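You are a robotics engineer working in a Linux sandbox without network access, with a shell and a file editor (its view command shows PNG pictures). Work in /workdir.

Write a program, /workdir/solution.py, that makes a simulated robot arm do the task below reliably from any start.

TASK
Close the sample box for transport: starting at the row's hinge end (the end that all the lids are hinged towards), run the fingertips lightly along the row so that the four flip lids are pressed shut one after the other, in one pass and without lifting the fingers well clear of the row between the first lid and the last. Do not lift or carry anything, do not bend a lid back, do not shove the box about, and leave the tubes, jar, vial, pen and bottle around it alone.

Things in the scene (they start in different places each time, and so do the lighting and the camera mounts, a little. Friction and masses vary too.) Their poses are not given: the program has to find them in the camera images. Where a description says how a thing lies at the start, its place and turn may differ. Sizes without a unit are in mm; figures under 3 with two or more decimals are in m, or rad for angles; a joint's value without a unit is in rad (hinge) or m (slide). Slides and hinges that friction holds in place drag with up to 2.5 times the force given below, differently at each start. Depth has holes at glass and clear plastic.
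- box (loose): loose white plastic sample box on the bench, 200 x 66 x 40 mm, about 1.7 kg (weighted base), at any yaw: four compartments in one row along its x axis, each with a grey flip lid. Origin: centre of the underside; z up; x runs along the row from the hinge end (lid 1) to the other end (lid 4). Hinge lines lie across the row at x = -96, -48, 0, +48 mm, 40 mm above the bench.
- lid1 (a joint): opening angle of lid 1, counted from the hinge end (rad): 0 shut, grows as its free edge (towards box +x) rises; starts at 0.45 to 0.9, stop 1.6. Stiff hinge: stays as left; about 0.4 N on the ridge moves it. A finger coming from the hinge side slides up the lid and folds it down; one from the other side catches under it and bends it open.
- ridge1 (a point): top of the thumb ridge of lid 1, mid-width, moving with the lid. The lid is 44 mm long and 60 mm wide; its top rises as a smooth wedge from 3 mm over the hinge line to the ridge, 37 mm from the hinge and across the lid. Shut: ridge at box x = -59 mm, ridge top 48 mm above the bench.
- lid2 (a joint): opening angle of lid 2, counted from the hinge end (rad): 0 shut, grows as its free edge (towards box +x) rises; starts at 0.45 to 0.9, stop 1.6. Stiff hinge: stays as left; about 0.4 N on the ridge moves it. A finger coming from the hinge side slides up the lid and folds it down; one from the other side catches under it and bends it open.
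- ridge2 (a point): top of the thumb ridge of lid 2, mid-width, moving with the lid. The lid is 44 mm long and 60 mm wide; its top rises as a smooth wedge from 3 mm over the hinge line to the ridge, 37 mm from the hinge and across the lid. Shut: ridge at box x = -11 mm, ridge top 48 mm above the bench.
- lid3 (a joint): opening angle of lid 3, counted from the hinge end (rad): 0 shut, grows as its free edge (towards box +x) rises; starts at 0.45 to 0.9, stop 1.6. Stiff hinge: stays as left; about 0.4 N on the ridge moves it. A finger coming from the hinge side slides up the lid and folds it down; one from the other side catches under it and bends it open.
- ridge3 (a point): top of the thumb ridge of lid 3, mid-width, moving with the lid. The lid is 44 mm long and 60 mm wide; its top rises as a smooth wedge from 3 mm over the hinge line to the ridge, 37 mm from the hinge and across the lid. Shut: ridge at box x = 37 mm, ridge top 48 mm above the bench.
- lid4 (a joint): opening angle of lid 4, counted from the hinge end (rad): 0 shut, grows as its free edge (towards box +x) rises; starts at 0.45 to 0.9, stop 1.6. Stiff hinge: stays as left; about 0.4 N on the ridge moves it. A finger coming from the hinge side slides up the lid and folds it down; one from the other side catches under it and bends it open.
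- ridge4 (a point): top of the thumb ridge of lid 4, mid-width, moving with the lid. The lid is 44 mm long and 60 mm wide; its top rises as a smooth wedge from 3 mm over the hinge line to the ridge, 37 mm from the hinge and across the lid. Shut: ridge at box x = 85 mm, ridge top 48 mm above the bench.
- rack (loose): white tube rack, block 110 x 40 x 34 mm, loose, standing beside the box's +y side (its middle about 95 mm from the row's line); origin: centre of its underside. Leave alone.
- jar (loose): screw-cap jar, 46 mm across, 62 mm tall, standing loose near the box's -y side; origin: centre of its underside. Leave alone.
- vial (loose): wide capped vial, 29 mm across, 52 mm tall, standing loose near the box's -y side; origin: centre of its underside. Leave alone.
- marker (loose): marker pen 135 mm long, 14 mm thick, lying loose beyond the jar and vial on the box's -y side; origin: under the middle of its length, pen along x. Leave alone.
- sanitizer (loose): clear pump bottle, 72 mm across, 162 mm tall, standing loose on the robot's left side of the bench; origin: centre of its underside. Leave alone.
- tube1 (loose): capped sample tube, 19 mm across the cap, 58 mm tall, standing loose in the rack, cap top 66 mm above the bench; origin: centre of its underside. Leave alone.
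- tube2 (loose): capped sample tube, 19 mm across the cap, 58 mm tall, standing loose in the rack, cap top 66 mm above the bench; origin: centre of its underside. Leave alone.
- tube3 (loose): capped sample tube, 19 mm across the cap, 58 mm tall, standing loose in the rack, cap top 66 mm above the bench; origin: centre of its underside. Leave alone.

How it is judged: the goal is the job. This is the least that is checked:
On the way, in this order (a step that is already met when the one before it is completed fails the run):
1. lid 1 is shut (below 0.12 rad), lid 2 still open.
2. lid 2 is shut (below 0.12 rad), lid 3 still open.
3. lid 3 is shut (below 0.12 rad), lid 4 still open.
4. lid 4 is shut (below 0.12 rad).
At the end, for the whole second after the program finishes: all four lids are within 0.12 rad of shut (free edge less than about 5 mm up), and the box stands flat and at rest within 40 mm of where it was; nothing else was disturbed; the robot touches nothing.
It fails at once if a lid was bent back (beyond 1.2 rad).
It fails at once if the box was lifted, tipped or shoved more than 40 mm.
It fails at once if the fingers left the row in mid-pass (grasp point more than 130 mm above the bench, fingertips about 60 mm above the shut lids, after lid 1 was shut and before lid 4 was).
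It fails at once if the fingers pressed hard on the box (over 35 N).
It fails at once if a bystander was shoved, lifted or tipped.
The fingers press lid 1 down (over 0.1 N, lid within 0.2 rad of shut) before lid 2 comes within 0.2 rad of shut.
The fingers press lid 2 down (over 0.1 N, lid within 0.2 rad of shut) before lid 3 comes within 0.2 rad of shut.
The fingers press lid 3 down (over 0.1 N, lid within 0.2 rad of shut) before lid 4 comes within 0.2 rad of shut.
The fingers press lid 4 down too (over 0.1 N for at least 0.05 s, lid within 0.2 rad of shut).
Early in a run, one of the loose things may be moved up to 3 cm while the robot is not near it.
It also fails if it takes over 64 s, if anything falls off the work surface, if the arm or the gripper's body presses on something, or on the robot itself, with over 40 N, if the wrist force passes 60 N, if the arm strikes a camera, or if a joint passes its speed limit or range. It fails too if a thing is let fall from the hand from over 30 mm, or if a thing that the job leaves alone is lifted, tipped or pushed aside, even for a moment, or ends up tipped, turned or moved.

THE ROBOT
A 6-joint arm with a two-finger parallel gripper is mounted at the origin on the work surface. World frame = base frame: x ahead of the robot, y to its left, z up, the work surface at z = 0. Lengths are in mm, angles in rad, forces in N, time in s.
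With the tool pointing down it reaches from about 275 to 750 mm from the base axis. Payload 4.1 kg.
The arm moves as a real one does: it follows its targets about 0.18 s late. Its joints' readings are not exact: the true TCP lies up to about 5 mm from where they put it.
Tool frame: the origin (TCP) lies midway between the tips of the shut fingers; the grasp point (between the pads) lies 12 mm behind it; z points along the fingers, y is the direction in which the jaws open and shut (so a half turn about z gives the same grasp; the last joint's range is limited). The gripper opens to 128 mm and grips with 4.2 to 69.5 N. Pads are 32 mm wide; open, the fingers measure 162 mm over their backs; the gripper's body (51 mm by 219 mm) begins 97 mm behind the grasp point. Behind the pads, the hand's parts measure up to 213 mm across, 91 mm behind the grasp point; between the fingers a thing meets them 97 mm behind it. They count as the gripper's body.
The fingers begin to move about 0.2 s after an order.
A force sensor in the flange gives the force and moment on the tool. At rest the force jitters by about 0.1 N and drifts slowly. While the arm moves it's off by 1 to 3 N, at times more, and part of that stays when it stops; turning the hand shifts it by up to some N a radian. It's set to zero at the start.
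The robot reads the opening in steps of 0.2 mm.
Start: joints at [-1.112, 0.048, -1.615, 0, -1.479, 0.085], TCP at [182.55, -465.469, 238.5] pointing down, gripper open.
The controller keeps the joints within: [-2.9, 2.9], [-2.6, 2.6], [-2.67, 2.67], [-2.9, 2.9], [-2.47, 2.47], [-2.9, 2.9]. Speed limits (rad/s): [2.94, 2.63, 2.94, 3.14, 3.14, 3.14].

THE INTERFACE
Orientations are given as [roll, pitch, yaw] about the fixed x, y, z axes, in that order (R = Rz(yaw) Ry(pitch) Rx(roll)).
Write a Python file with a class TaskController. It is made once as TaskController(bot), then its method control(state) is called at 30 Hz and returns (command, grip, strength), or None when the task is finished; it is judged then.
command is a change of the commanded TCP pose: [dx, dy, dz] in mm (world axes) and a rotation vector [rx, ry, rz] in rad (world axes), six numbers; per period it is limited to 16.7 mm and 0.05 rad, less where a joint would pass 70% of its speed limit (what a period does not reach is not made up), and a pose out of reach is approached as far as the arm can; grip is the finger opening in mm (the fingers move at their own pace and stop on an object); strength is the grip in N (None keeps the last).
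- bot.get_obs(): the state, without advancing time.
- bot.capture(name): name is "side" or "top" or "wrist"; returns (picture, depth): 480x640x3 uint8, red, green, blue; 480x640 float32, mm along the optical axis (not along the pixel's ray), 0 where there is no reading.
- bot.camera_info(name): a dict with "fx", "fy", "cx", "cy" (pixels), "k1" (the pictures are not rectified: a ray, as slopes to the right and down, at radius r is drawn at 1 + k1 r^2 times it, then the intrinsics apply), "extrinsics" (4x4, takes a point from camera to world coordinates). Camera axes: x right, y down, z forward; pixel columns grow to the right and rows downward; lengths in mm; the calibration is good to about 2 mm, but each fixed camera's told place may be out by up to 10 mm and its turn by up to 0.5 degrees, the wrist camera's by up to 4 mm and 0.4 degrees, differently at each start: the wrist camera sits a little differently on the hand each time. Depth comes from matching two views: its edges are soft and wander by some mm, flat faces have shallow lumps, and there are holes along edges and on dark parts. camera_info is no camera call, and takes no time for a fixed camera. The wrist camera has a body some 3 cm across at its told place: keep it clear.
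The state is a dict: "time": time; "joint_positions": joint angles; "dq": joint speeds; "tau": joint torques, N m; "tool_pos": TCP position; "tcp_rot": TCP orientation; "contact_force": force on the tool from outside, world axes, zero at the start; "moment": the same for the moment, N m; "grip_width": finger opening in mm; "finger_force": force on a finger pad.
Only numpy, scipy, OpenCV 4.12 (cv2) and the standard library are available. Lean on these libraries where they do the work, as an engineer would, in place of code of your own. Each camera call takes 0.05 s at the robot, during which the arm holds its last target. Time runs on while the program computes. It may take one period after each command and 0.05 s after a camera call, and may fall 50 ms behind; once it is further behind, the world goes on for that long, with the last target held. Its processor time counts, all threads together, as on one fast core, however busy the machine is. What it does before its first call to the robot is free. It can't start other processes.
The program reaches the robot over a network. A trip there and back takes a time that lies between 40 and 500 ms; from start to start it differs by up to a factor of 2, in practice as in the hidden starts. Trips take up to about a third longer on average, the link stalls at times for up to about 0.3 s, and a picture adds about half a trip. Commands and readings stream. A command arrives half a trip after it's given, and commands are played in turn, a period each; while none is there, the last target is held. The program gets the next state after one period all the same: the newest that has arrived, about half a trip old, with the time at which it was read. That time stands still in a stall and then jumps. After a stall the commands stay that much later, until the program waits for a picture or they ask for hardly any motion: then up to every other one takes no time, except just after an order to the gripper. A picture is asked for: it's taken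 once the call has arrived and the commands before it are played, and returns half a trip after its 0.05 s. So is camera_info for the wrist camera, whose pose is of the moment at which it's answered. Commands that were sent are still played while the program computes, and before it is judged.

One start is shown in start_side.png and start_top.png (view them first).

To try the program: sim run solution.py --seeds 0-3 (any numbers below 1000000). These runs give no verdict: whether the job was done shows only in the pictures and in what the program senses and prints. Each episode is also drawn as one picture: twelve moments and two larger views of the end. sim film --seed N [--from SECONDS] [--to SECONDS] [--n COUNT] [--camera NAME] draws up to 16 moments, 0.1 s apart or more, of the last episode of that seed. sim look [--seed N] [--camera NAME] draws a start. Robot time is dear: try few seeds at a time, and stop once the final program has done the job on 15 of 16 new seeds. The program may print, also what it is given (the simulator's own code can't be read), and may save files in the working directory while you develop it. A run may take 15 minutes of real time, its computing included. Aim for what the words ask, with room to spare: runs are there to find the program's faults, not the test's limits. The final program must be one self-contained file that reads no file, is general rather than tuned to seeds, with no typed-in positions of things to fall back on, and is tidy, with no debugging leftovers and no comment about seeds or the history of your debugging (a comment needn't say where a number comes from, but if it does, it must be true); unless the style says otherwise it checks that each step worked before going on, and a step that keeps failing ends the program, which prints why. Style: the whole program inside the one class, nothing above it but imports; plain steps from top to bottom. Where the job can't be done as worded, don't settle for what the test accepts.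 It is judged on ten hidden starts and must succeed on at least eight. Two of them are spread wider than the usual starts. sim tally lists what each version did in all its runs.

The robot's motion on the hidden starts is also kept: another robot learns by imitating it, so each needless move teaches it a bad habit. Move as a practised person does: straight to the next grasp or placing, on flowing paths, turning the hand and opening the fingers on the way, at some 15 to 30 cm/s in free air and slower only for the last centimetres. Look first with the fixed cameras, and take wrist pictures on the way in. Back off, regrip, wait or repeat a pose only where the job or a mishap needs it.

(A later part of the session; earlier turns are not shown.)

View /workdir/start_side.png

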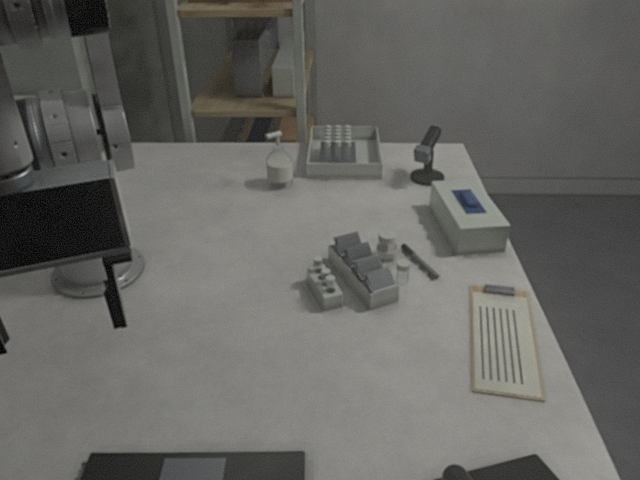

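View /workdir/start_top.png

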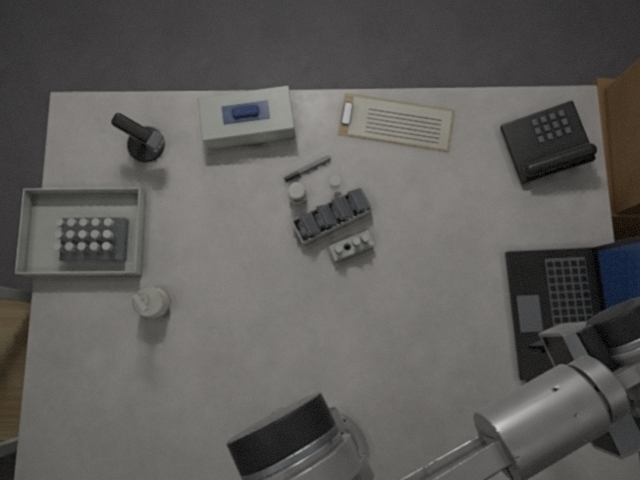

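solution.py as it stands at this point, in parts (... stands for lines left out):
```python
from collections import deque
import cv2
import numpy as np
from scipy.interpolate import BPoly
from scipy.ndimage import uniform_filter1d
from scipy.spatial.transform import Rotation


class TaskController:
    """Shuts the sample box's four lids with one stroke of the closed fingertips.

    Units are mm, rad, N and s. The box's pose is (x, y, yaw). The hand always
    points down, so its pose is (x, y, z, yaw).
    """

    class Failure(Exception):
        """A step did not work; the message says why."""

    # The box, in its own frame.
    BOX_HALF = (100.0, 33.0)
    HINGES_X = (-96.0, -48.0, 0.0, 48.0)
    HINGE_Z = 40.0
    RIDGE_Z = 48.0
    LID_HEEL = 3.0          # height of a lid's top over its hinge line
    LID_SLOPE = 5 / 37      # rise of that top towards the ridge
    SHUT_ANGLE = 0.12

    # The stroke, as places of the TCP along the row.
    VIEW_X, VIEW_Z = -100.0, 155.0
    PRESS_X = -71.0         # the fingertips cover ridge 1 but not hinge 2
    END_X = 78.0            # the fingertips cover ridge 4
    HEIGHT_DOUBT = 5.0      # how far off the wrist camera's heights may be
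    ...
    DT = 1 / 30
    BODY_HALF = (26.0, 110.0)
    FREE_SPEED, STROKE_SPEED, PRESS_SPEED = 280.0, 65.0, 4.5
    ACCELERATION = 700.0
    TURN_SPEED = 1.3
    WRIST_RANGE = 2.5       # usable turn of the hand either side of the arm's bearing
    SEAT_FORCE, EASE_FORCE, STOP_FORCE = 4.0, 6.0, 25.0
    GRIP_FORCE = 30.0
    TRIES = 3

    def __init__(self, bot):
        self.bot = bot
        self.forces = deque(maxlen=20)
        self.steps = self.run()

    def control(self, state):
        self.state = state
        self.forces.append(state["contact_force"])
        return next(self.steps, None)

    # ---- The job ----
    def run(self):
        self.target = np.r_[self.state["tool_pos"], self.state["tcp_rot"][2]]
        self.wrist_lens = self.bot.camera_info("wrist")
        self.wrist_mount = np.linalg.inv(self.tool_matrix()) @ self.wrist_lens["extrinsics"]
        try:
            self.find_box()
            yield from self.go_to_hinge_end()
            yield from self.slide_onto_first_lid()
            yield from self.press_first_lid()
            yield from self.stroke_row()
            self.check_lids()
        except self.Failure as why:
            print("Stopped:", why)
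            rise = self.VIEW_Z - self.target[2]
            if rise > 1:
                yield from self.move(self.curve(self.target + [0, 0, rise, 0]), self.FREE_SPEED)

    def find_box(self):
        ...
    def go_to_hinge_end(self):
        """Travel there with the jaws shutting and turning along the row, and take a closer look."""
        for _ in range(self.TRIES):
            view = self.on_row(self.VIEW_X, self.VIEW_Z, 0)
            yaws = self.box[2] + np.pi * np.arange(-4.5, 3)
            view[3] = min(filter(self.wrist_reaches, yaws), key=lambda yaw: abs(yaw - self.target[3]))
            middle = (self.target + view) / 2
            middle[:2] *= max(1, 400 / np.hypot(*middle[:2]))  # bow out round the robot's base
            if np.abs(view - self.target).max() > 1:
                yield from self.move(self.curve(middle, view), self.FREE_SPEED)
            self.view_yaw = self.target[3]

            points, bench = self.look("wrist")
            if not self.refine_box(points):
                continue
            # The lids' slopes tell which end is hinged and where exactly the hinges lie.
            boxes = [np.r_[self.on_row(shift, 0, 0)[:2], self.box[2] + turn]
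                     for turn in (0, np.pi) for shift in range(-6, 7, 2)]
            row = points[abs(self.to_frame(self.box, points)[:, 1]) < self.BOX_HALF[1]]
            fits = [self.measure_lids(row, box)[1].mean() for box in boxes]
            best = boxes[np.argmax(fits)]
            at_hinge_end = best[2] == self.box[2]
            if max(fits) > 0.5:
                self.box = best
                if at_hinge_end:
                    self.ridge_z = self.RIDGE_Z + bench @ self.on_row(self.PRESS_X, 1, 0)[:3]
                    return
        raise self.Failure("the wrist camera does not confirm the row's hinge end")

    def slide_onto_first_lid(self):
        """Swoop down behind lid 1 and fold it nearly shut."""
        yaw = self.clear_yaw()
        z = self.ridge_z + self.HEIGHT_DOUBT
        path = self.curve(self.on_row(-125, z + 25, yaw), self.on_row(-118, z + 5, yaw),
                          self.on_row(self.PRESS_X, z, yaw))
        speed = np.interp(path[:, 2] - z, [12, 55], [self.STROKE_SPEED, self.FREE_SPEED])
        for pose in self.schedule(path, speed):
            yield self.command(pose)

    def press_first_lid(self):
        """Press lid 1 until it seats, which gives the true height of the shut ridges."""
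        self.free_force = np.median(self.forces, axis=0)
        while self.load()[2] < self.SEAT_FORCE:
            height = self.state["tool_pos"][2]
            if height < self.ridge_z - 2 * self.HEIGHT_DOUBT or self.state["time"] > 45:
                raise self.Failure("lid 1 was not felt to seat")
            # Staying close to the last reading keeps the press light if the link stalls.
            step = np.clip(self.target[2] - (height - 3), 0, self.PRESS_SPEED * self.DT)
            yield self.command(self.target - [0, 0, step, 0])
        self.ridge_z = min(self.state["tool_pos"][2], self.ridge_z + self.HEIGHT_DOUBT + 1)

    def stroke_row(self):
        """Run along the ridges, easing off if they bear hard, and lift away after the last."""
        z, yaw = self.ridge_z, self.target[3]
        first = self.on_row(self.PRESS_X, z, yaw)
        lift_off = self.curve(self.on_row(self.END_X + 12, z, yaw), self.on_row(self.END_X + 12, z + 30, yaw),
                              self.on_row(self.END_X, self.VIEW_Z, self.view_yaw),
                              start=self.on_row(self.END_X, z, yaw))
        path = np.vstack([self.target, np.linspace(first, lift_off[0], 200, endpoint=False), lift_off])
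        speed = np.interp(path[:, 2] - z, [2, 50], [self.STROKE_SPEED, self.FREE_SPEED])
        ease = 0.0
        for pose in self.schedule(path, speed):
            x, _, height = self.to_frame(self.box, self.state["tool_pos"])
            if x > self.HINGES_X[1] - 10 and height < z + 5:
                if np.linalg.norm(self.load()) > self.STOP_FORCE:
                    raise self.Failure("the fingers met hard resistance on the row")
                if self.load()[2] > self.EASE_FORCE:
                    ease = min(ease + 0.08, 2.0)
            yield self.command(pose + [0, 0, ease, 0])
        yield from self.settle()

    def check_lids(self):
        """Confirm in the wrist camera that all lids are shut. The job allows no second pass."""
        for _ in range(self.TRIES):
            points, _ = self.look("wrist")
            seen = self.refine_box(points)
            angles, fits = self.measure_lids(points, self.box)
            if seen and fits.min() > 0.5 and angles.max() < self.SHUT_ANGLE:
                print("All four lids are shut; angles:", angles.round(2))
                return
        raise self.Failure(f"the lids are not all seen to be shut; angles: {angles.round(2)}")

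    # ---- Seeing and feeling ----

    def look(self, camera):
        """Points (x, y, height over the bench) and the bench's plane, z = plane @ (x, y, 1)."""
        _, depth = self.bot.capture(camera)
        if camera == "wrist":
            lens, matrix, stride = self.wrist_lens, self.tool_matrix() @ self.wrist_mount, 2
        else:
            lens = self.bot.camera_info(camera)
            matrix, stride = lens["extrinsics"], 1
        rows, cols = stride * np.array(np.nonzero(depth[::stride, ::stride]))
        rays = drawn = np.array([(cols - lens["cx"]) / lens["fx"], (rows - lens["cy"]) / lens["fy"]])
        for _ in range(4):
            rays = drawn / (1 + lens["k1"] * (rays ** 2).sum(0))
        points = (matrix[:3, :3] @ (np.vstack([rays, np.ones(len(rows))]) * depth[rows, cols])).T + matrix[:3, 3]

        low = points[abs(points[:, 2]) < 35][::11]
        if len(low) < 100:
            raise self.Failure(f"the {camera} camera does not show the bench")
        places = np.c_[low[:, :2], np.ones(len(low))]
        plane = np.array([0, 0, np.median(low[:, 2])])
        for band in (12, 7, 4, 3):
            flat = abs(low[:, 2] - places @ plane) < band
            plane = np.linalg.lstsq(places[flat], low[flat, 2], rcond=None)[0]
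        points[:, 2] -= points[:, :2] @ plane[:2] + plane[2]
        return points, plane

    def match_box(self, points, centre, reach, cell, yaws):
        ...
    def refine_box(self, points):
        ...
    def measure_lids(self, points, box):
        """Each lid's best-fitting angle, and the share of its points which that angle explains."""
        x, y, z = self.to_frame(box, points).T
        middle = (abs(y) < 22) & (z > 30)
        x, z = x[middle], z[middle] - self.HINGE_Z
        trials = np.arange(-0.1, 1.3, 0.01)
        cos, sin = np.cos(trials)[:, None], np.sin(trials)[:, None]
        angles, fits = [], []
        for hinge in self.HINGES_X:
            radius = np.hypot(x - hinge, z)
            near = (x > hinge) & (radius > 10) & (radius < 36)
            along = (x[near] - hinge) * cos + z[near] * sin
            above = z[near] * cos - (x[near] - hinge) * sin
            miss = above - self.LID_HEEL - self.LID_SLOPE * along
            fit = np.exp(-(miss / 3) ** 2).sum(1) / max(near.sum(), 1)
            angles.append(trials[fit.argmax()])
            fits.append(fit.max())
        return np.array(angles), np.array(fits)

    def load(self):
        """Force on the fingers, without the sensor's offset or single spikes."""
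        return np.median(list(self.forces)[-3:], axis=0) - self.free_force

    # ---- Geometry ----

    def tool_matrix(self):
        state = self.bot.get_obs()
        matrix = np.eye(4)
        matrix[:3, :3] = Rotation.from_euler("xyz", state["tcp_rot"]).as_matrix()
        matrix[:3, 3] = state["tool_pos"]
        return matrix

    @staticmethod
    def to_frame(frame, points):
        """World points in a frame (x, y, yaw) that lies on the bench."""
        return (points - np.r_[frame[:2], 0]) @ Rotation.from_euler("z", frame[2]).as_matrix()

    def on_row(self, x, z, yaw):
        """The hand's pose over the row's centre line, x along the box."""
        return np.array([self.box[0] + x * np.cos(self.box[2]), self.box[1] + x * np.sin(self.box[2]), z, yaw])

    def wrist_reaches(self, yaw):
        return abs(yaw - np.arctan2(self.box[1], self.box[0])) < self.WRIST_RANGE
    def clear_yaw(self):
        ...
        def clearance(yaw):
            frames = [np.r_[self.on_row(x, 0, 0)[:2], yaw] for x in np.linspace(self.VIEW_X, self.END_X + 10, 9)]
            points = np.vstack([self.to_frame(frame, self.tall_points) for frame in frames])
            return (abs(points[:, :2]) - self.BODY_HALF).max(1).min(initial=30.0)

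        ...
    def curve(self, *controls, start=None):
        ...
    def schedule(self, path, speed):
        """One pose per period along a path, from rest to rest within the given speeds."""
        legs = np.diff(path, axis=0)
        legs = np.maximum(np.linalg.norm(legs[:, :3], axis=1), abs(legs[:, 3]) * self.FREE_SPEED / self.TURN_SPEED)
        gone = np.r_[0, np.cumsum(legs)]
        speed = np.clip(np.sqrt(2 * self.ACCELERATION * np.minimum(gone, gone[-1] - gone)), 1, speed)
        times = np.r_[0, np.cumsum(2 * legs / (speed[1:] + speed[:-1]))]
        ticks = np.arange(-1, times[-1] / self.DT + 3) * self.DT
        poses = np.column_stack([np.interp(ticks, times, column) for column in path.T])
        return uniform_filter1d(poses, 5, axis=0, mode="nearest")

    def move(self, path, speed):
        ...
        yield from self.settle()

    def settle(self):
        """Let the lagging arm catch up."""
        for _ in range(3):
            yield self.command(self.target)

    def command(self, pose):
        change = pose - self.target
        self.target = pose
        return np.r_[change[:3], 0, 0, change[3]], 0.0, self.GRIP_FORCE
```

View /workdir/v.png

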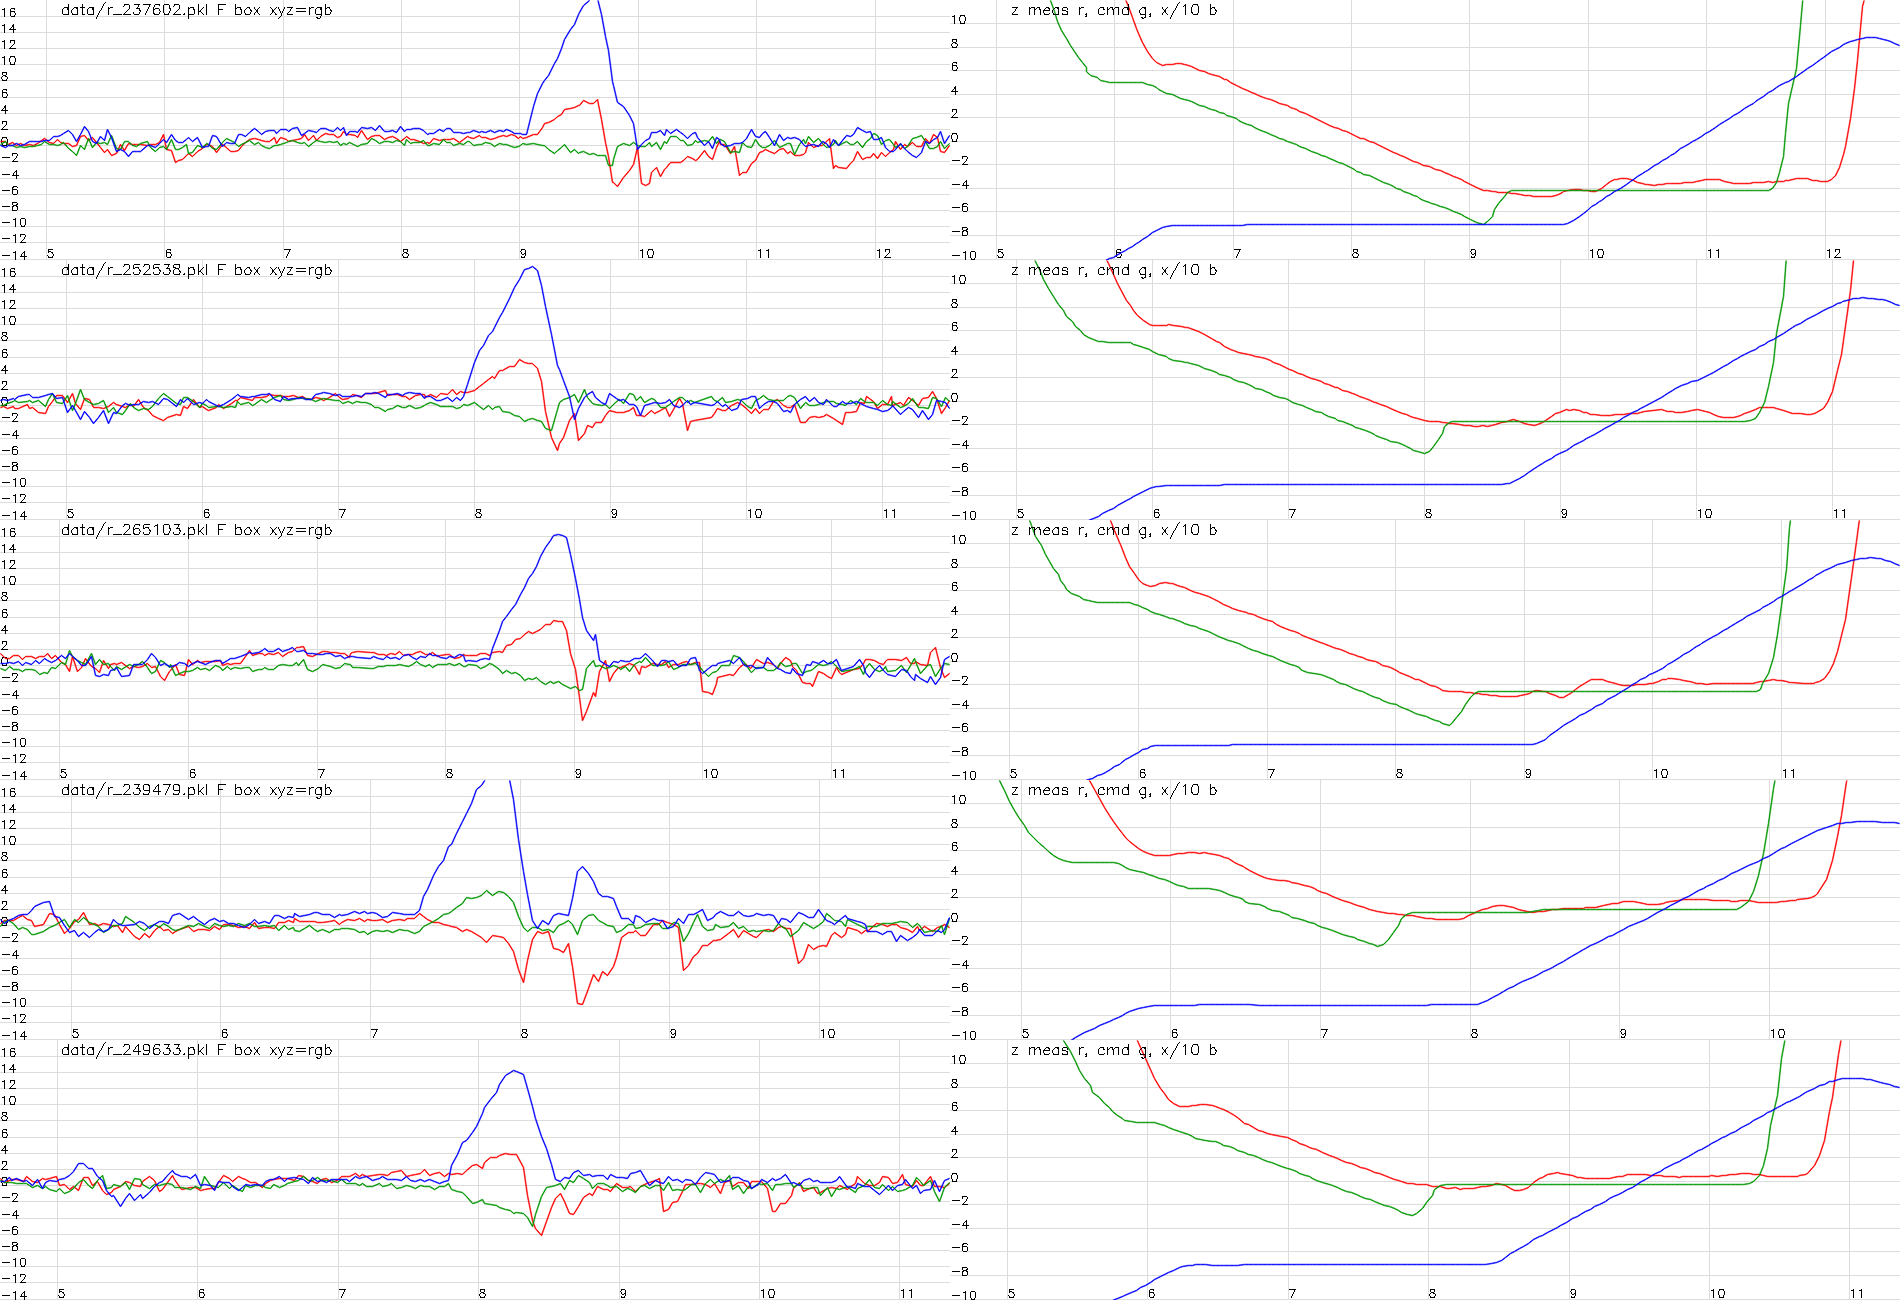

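```bash
cd /workdir; cp solution.py v2.py; cat > ed.py <<'E'
s=open('v2.py').read()
def rep(a,b):
    global s
    assert s.count(a)==1,a
    s=s.replace(a,b)
def between(a,b,new):
    global s
    i=s.index(a); j=s.index(b,i) if b else len(s)
    s=s[:i]+new+s[j:]
rep('''The hand always
    points down, so its pose is (x, y, z, yaw).''','''The hand's pose is
    (x, y, z, yaw, lean), where lean swings the fingers from straight down towards
    the row's far end. Leaning raises the flat fingertips' front edge like a ski's:
    it meets each lid well away from the hinge, and the rear edge (the heel) seats it.''')
between('    RIDGE_Z = 48.0','    GRIP_FORCE','''    RIDGE = (37.0, 8.0)     # a shut lid's ridge, seen from its hinge
    LID_BASE = 3.0          # height of a lid's top over its hinge line
    SHUT_ANGLE = 0.12

    # The stroke, as places along the row.
    VIEW_X, CHECK_X = -100.0, 75.0  # TCP for the pictures before and after
    VIEW_Z = 155.0
    GAUGE_X, END_X = -68.0, 88.0    # heel just short of ridge 1 and just past ridge 4
    HEIGHT_DOUBT = 4.0              # allowance for the wrist camera's error in height

    # The robot.
    DT = 1 / 30
    TIP_HALF = (13.5, 15.5)         # the shut fingertips, along tool x and y
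    BODY_HALF = (26.0, 110.0)
    LEAN = 0.2
    FREE_SPEED, STROKE_SPEED, SEAT_SPEED = 280.0, 70.0, 30.0
    ACCELERATION = 700.0
    TURN_SPEED = 1.2
    WRIST_RANGE = 2.5               # usable turn of the hand either side of the arm's bearing
    EASE_FORCE, STOP_FORCE = 5.0, 22.0
''')
rep('''self.state["tcp_rot"][2]]
''','''self.state["tcp_rot"][2], 0]
        self.turn = Rotation.from_euler("z", self.target[3])
''')
rep("yield from self.press_first_lid()","self.gauge_height()")
rep("[0, 0, rise, 0]","[0, 0, rise, 0, 0]")
rep("(z > 125)","(z > 110)")
rep("self.on_row(self.VIEW_X, self.VIEW_Z, 0)","self.on_row(self.VIEW_X, self.VIEW_Z)")
rep("self.on_row(shift, 0, 0)","self.on_row(shift)")
rep("self.ridge_z = self.RIDGE_Z + bench @ self.on_row(self.PRESS_X, 1, 0)[:3]","self.bench_z = bench @ np.r_[self.on_row(self.GAUGE_X)[:2], 1]")
between('    def slide_onto_first_lid','    def check_lids','''    def slide_onto_first_lid(self):
        """Swoop down behind lid 1 and fold it nearly shut, leaning the fingers on the way."""
        yaw = self.clear_yaw()
        length = np.abs([np.cos(yaw - self.box[2]), np.sin(yaw - self.box[2])]) @ self.TIP_HALF
        self.heel_back, heel_down = length * np.cos(self.LEAN), length * np.sin(self.LEAN)
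        z = self.bench_z + self.HINGE_Z + self.RIDGE[1] + heel_down + self.HEIGHT_DOUBT
        path = self.curve(self.on_row(-125, z + 15, yaw), self.on_row(-128, z, yaw),
                          self.on_row(self.GAUGE_X + self.heel_back, z, yaw, self.LEAN))
        yield from self.move(path, np.interp(path[:, 2] - z, [10, 55], [self.STROKE_SPEED, self.FREE_SPEED]))

    def gauge_height(self):
        """Lid 1 now rests against the fingertips, so its angle tells how much lower they must go."""
        for _ in range(self.TRIES):
            points, _ = self.look("wrist")
            angles, fits = self.measure_lids(points, self.box)
            if fits[0] > 0.6 and angles[0] < 0.4:
                break
        else:
            raise self.Failure("lid 1 is not seen to have folded down under the fingers")
        cos, sin = np.cos(angles[0]), np.sin(angles[0])
        ridge_x, ridge_z = np.array([[cos, -sin], [sin, cos]]) @ self.RIDGE
        heel_z = ridge_z - (self.HINGES_X[0] + ridge_x - self.GAUGE_X) * np.tan(self.LEAN)
        self.stroke_z = self.tool_matrix()[2, 3] - (heel_z - self.RIDGE[1])

    def stroke_row(self):
        """Seat lid 1, run along the ridges, easing off if they bear hard, and lift away after the last."""
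        z, yaw = self.stroke_z, self.target[3]
        first, last = self.GAUGE_X + self.heel_back, self.END_X + self.heel_back
        seat = self.curve(self.on_row(first, z, yaw, self.LEAN), self.on_row(first + 5, z, yaw, self.LEAN))
        leave = self.curve(self.on_row(last + 10, z, yaw, self.LEAN), self.on_row(last + 10, z + 30, yaw, self.LEAN),
                           self.on_row(self.CHECK_X, self.VIEW_Z, self.view_yaw),
                           start=self.on_row(last, z, yaw, self.LEAN))
        run = np.linspace(seat[-1], leave[0], 200)[1:-1]
        speed = np.r_[np.full(len(seat), self.SEAT_SPEED), np.full(len(run), self.STROKE_SPEED),
                      np.interp(leave[:, 2] - z, [2, 50], [self.STROKE_SPEED, self.FREE_SPEED])]
        sensor_offset = np.median(self.forces, axis=0)
        ease = 0.0
        for pose in self.schedule(np.vstack([seat, run, leave]), speed):
            load = np.median(list(self.forces)[-3:], axis=0) - sensor_offset
            if np.linalg.norm(load) > self.STOP_FORCE:
                raise self.Failure("the fingers met hard resistance on the row")
            if load[2] > self.EASE_FORCE:
                ease = min(ease + 0.1, 2.0)
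            yield self.command(pose + [0, 0, ease, 0, 0])
        yield from self.settle()

''')
rep("Seeing and feeling","Seeing")
rep('''.T + matrix[:3, 3]

''','''.T + matrix[:3, 3]
        in_hand = (points - tool[:3, 3]) @ tool[:3, :3]
        on_fingers = (abs(in_hand[:, :2]) < np.add(self.TIP_HALF, 7)).all(1) & (in_hand[:, 2] < 10)
        points = points[~on_fingers]

''')
rep('''capture(camera)
''','''capture(camera)
        tool = self.tool_matrix()
''')
rep("self.wrist_lens, self.tool_matrix() @","self.wrist_lens, tool @")
rep("middle = (abs(y) < 22)","middle = (abs(y) < 23)")
rep("self.LID_HEEL - self.LID_SLOPE * along","self.LID_BASE - (self.RIDGE[1] - self.LID_BASE) * along / self.RIDGE[0]")
between("    def load(self)","    # ---- Geometry","")
rep("def on_row(self, x, z, yaw):","def on_row(self, x, z=0.0, yaw=0.0, lean=0.0):")
rep("np.sin(self.box[2]), z, yaw])","np.sin(self.box[2]), z, yaw, lean])")
rep("self.on_row(x, 0, 0)[:2], yaw] for x in np.linspace(self.VIEW_X, self.END_X + 10, 9)","self.on_row(x)[:2], yaw] for x in np.linspace(-110, 95, 9)")
rep("points[:, :2]) - self.BODY_HALF).max(1).min(initial=30.0)","points[:, :2]) - self.BODY_HALF).max(1).min(initial=self.CLEARANCE)")
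rep("    LEAN = 0.2\n","    CLEARANCE = 30.0                # room wanted between the hand's body and tall things\n    LEAN = 0.2\n")
rep('''        legs = np.maximum(np.linalg.norm(legs[:, :3], axis=1), abs(legs[:, 3]) * self.FREE_SPEED / self.TURN_SPEED)''','''        legs = np.maximum(np.linalg.norm(legs[:, :3], axis=1),
                          np.linalg.norm(legs[:, 3:], axis=1) * self.FREE_SPEED / self.TURN_SPEED)''')
rep("for _ in range(3):\n            yield","for _ in range(5):\n            yield")
between("    def command(",None,'''    def command(self, pose):
        lean_axis = np.array([np.sin(self.box[2]), -np.cos(self.box[2]), 0])
        turn = Rotation.from_rotvec(pose[4] * lean_axis) * Rotation.from_euler("z", pose[3])
        change = np.r_[pose[:3] - self.target[:3], (turn * self.turn.inv()).as_rotvec()]
        self.target, self.turn = pose, turn
        return change, 0.0, self.GRIP_FORCE
''')
open('solution.py','w').write(s)
s=open('tail.txt').read()
between("    def press_first_lid","    def control",'''    def measure_lids(s,*a):
        s.ml=super().measure_lids(*a); return s.ml
    def gauge_height(s):
        s.b0=s.box.copy(); s.free_force=np.median(s.forces,axis=0)
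        try: super().gauge_height()
        finally: print('gauge',s.ml)
        s.zvis=s.stroke_z
        print('box',s.box,'ridge-vis %.1f skew %.2f'%(s.stroke_z-s.heel_back*np.tan(s.LEAN)-48-s.bench_z,s.target[3]-s.view_yaw))
''')
open('tail.txt','w').write(s)
E
python3 ed.py; cat solution.py tail.txt > dbg.py; sim run dbg.py --seeds 1-4 | tee o.txt; python3 plot.py $(grep -o 'data/r_.*pkl' o.txt)
```

View /workdir/v.png

View /workdir/w.png

```text
seed 1: ran (12.7 s, 0.3 s of it while the program computed)
  peaks (forces smoothed over 0.04 s; joint_speed as a share of its limit): {'wrist_N': 2.77, 'joint_speed': 0.22}
  printed:
    match [534.5  41.5   0.5] 0.66
    match [531.5   18.5    3.59] 0.58
    gauge (array([0.24, 0.82, 0.83, 0.64]), array([0.9 , 0.94, 0.95, 0.94]))
    box [531.5   18.5    3.59] ridge-vis -2.6 skew 0.00
    match [528.5   17.5    3.59] 0.65
    All four lids are shut; angles: [-0.    0.05  0.04  0.07]
    data/r_237602.pkl shift [ 3.14 -0.4   0.  ]
seed 2: ran (12.09 s, 0.35 s of it while the program computed)
  peaks (forces smoothed over 0.04 s; joint_speed as a share of its limit): {'wrist_N': 2.41, 'joint_speed': 0.21}
  printed:
    match [569.5  -7.5   0.6] 0.72
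    match [548.5  -12.5    3.79] 0.55
    gauge (array([0.15, 0.73, 0.61, 0.51]), array([0.91, 0.93, 0.94, 0.93]))
    box [548.5  -12.5    3.79] ridge-vis 0.8 skew -0.00
    match [545.5  -11.5    3.79] 0.65
    All four lids are shut; angles: [0.02 0.06 0.06 0.07]
    data/r_252538.pkl shift [ 1.78 -2.61  0.  ]
seed 3: ran (12.15 s, 0.25 s of it while the program computed)
  peaks (forces smoothed over 0.04 s; joint_speed as a share of its limit): {'wrist_N': 1.87, 'joint_speed': 0.21}
  printed:
    match [583.5 -84.5   0.4] 0.7
    match [582.5  -79.5    3.52] 0.56
    gauge (array([0.18, 0.59, 0.66, 0.49]), array([0.9 , 0.93, 0.92, 0.91]))
    box [580.64 -80.23   3.52] ridge-vis -0.3 skew 0.00
    match [577.64 -79.23   3.52] 0.64
    All four lids are shut; angles: [0.01 0.07 0.06 0.08]
    data/r_265103.pkl shift [ 2.43 -2.03  0.  ]
seed 4: ran (11.76 s, 0.23 s of it while the program computed)
  peaks (forces smoothed over 0.04 s; joint_speed as a share of its limit): {'wrist_N': 2.82, 'joint_speed': 0.26}
  printed:
    match [527.5 111.5   0.9] 0.77
    match [534.5 110.5   0.9] 0.58
    gauge (array([0.11, 0.55, 0.81, 0.59]), array([0.93, 0.92, 0.92, 0.91]))
    box [534.5 110.5   0.9] ridge-vis 2.2 skew 0.00
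    match [535.5 111.5   0.9] 0.64
    All four lids are shut; angles: [0.06 0.06 0.05 0.08]
    data/r_239479.pkl shift [ 1.4  -0.16  0.  ]
seed 1 drawn, picture: /workdir/pics/film_17_1.png
seed 2 drawn, picture: /workdir/pics/film_17_2.png
seed 3 drawn, picture: /workdir/pics/film_17_3.png
seed 4 drawn, picture: /workdir/pics/film_17_4.png
4 run
```

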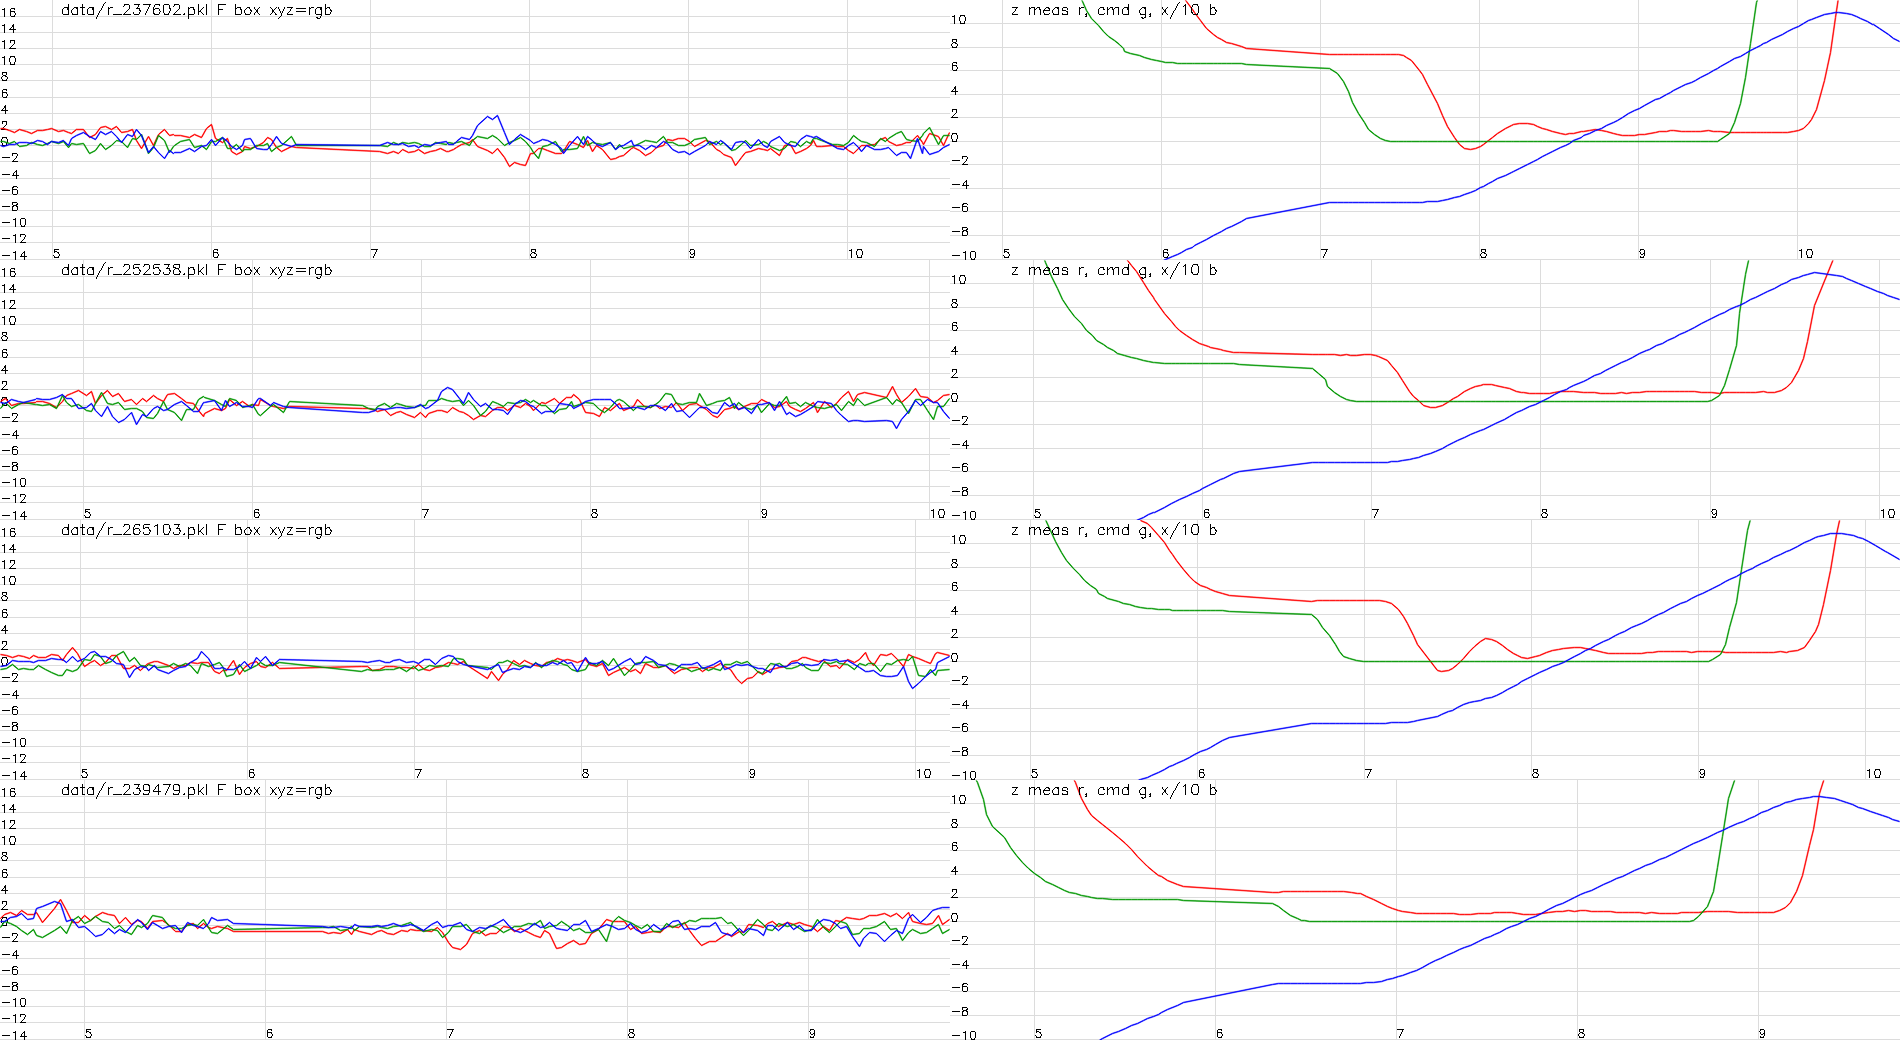

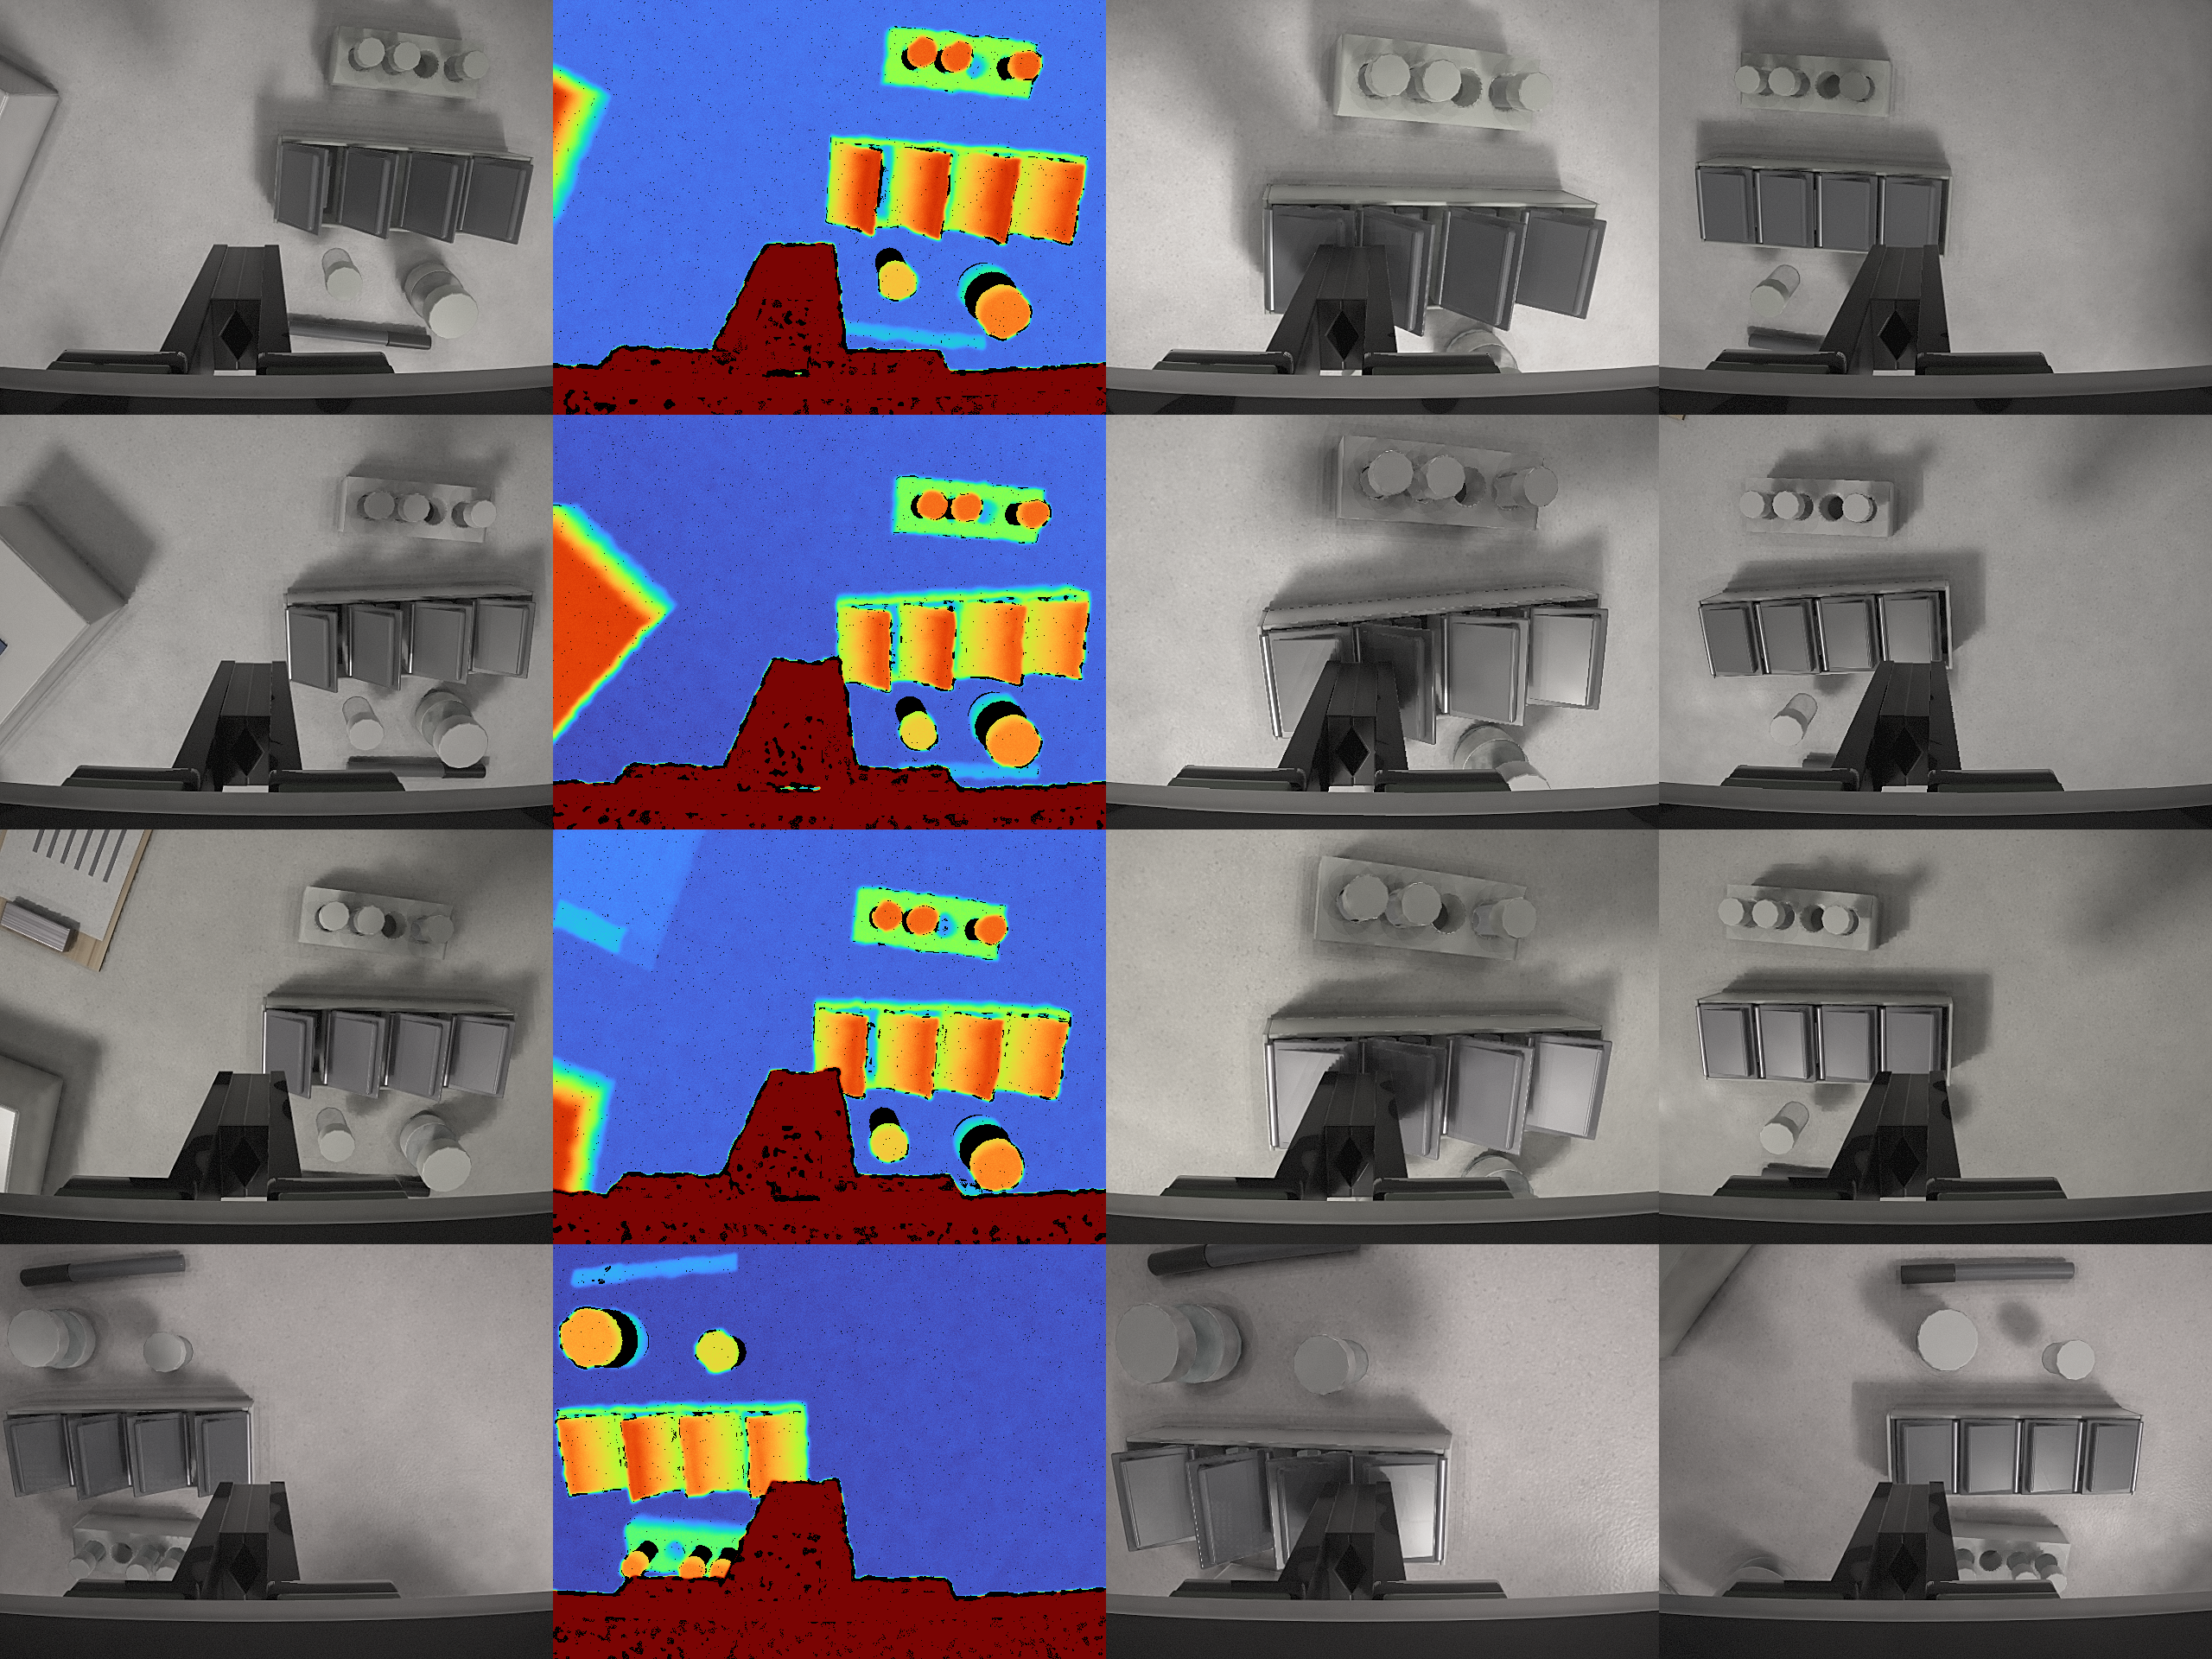

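```bash
cd /workdir; cp solution.py v3.py; cat > ed2.py <<'E'
s=open('v3.py').read()
def rep(a,b):
    global s
    assert s.count(a)==1,a
    s=s.replace(a,b)
def between(a,b,new):
    global s
    i=s.index(a); j=s.index(b,i) if b else len(s)
    s=s[:i]+new+s[j:]
rep("280.0, 70.0, 30.0","280.0, 70.0, 22.0")
rep("error in height\n","error in height\n    SINK = 1.5                      # takes up the amount by which the fingertips ride high\n")
rep("(heel_z - self.RIDGE[1])","(heel_z - self.RIDGE[1]) - self.SINK")
rep("self.on_row(first, z, yaw, self.LEAN), self.on_row(first + 5,","self.on_row(first + 2, z, yaw, self.LEAN), self.on_row(first + 8,")
between("            if not self.refine_box(points):",'        raise self.Failure("the wrist camera does not confirm','''            if not self.refine_box(points):
                continue
            box, fit = self.align_with_lids(points, self.box[2])
            reversed_box, reversed_fit = self.align_with_lids(points, self.box[2] + np.pi)
            if fit > max(reversed_fit, self.GOOD_FIT):
                self.box = box
                self.bench_z = bench @ np.r_[self.on_row(self.GAUGE_X)[:2], 1]
                return
            if reversed_fit > self.GOOD_FIT:
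                self.box = reversed_box
''')
rep("yaws = self.box[2] + np.pi * np.arange(-4.5, 3)","yaws = self.box[2] % np.pi + np.pi * np.arange(-2.5, 2)")
rep('''            if fits[0] > 0.6 and angles[0] < 0.4:
                break
''','''            if fits[:2].min() > self.GOOD_FIT and angles[0] < 0.4:
                break
            if self.refine_box(points):  # the box may have moved: follow it
                self.box, _ = self.align_with_lids(points, self.box[2])
                place = self.on_row(self.GAUGE_X + self.heel_back, *self.target[2:])
                yield from self.move(self.curve(place), self.STROKE_SPEED)
''')
rep("            self.gauge_height()","            yield from self.gauge_height()")
rep("fits.min() > 0.5","fits.min() > self.GOOD_FIT")
rep("    SHUT_ANGLE = 0.12\n","    SHUT_ANGLE = 0.12\n    GOOD_FIT = 0.65         # share of a lid's points that must lie on its modelled top\n")
rep("    def measure_lids(",'''    def align_with_lids(self, points, yaw):
        """The box at this yaw, shifted along the row to where the sloping lids fit best, and that fit."""
        row = points[abs(self.to_frame(self.box, points)[:, 1]) < self.BOX_HALF[1]]
        boxes = [np.r_[self.on_row(shift)[:2], yaw] for shift in range(-6, 7, 2)]
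        fits = [self.measure_lids(row, box)[1].mean() for box in boxes]
        return boxes[np.argmax(fits)], max(fits)

    def measure_lids(''')
open('solution.py','w').write(s)
s=open('tail.txt').read()
rep("try: super().gauge_height()","try: yield from super().gauge_height()")
rep("    def gauge_height","    def align_with_lids(s,*a):\n        r=super().align_with_lids(*a); print('align',r[0],round(r[1],2)); return r\n    def gauge_height")
open('tail.txt','w').write(s)
E
python3 ed2.py; cat solution.py tail.txt > dbg.py
cat dbg.py - > fault.py <<'E'
_B2=TaskController
class TaskController(_B2):
    def find_box(s):
        super().find_box()
        s.k={260:0,237:1,252:2,265:3,239:4,249:5}[int(s.bot.camera_info('top')['extrinsics'][0,3])]
        if s.k==0: s.box[2]+=np.pi
        if s.k==1: s.tall_points=np.array([s.on_row(190,150)[:3]])
        if s.k==5: s.box[:2]=s.on_row(-35)[:2]
    def clear_yaw(s):
        y=super().clear_yaw()
        return y+1.25 if s.k==2 else y
    def slide_onto_first_lid(s):
        if s.k==3: s.box[:2]=s.on_row(22)[:2]+[0,12]
        if s.k==4: s.box[:2]=s.on_row(-25)[:2]
        yield from super().slide_onto_first_lid()
E
sim run fault.py --seeds 0-5 | tee o.txt; python3 plot.py $(grep -o 'data/r_.*pkl' o.txt)
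```

```text
seed 0: ran (14.46 s, 0.39 s of it while the program computed)
  peaks (forces smoothed over 0.04 s; joint_speed as a share of its limit): {'wrist_N': 1.73, 'joint_speed': 0.38}
  printed:
    match [639.5 -98.5   2.7] 0.75
    match [606.5  -91.5    9.06] 0.48
    align [612.1  -93.65   9.06] 0.35
    align [612.1  -93.65  12.2 ] 0.67
    match [617.1  -96.65  12.2 ] 0.59
    align [617.1  -96.65  12.2 ] 0.93
    align [620.84 -98.08  15.34] 0.54
    gauge (array([0.14, 0.75, 0.49, 0.42]), array([0.94, 0.92, 0.92, 0.9 ]))
    box [617.1  -96.65  12.2 ] ridge-vis -0.4 skew 0.00
    match [616.1  -95.65  12.2 ] 0.65
    All four lids are shut; angles: [-0.   -0.01 -0.03 -0.02]
    data/r_260055.pkl shift [-1.29  0.58  0.  ]
seed 1: ran (13.48 s, 0.32 s of it while the program computed)
  peaks (forces smoothed over 0.04 s; joint_speed as a share of its limit): {'wrist_N': 2.14, 'joint_speed': 0.36}
  printed:
    match [534.5  41.5   0.5] 0.66
    match [531.5   18.5    3.59] 0.59
    align [531.5   18.5    3.59] 0.93
    align [536.9   21.11   6.73] 0.66
    gauge (array([0.22, 0.65, 0.78, 0.59]), array([0.93, 0.94, 0.9 , 0.81]))
    box [531.5   18.5    3.59] ridge-vis -3.3 skew 0.75
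    match [528.5   17.5    3.59] 0.65
    All four lids are shut; angles: [0.01 0.02 0.02 0.05]
    data/r_237602.pkl shift [ 3.14 -0.4   0.  ]
seed 2: ran (13.85 s, 0.3 s of it while the program computed)
  peaks (forces smoothed over 0.04 s; joint_speed as a share of its limit): {'wrist_N': 2.06, 'joint_speed': 0.36}
  printed:
    match [569.5  -7.5   0.6] 0.72
    match [548.5  -12.5    3.79] 0.55
    align [548.5  -12.5    3.79] 0.93
    align [546.91 -13.71   6.93] 0.63
    gauge (array([ 0.14,  0.58,  0.56, -0.1 ]), array([0.94, 0.9 , 0.76, 0.  ]))
    box [548.5  -12.5    3.79] ridge-vis -0.3 skew 1.25
    match [547.5  -13.5    3.79] 0.66
    All four lids are shut; angles: [0.01 0.02 0.02 0.03]
    data/r_252538.pkl shift [1.4  0.19 0.  ]
seed 3: ran (13.8 s, 0.42 s of it while the program computed)
  peaks (forces smoothed over 0.04 s; joint_speed as a share of its limit): {'wrist_N': 4.59, 'joint_speed': 0.21}
  printed:
    match [583.5 -84.5   0.4] 0.7
    match [582.5  -79.5    3.52] 0.56
    align [578.78 -80.97   3.52] 0.92
    align [578.78 -80.97   6.66] 0.68
    match [583.31 -80.02   3.52] 0.57
    align [577.72 -82.22   3.52] 0.95
    gauge (array([0.19, 0.43, 0.79, 0.59]), array([0.91, 0.94, 0.93, 0.92]))
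    box [577.72 -82.22   3.52] ridge-vis -2.5 skew 0.00
    match [576.72 -81.22   3.52] 0.64
    All four lids are shut; angles: [0.01 0.02 0.01 0.02]
    data/r_265103.pkl shift [-15.6   10.65   0.  ]
seed 4: ran (13.41 s, 0.47 s of it while the program computed)
  peaks (forces smoothed over 0.04 s; joint_speed as a share of its limit): {'wrist_N': 3.22, 'joint_speed': 0.26}
  printed:
    match [527.5 111.5   0.9] 0.77
    match [534.5 110.5   0.9] 0.59
    align [534.5 110.5   0.9] 0.93
    align [535.74 112.07   4.04] 0.75
    match [533.96 109.92   0.9 ] 0.49
    align [535.2  111.48   0.9 ] 0.94
    gauge (array([0.12, 0.6 , 0.89, 0.66]), array([0.94, 0.94, 0.95, 0.94]))
    box [535.2  111.48   0.9 ] ridge-vis 0.4 skew 0.00
    match [534.2  108.48   0.9 ] 0.64
    All four lids are shut; angles: [-0.01 -0.   -0.01  0.01]
    data/r_239479.pkl shift [23.24 -1.02  0.  ]
seed 5: ran (12.66 s, 0.43 s of it while the program computed)
  peaks (forces smoothed over 0.04 s; joint_speed as a share of its limit): {'wrist_N': 1.84, 'joint_speed': 0.26}
  printed:
    match [632.5  83.5   1.1] 0.67
    match [627.38  73.69   4.19] 0.58
    align [626.38  71.96   4.19] 0.93
    align [625.39  70.22   7.33] 0.57
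    gauge (array([0.16, 0.56, 0.78, 0.76]), array([0.91, 0.94, 0.96, 0.94]))
    box [626.38  71.96   4.19] ridge-vis -1.2 skew 0.00
    match [623.38  70.96   4.22] 0.63
    All four lids are shut; angles: [0.01 0.02 0.02 0.03]
    data/r_249633.pkl shift [ 2.36 -2.1   0.  ]
seed 0 drawn, picture: /workdir/pics/film_23_0.png
seed 1 drawn, picture: /workdir/pics/film_23_1.png
seed 2 drawn, picture: /workdir/pics/film_23_2.png
seed 3 drawn, picture: /workdir/pics/film_23_3.png
seed 4 drawn, picture: /workdir/pics/film_23_4.png
seed 5 drawn, picture: /workdir/pics/film_23_5.png
6 run
```

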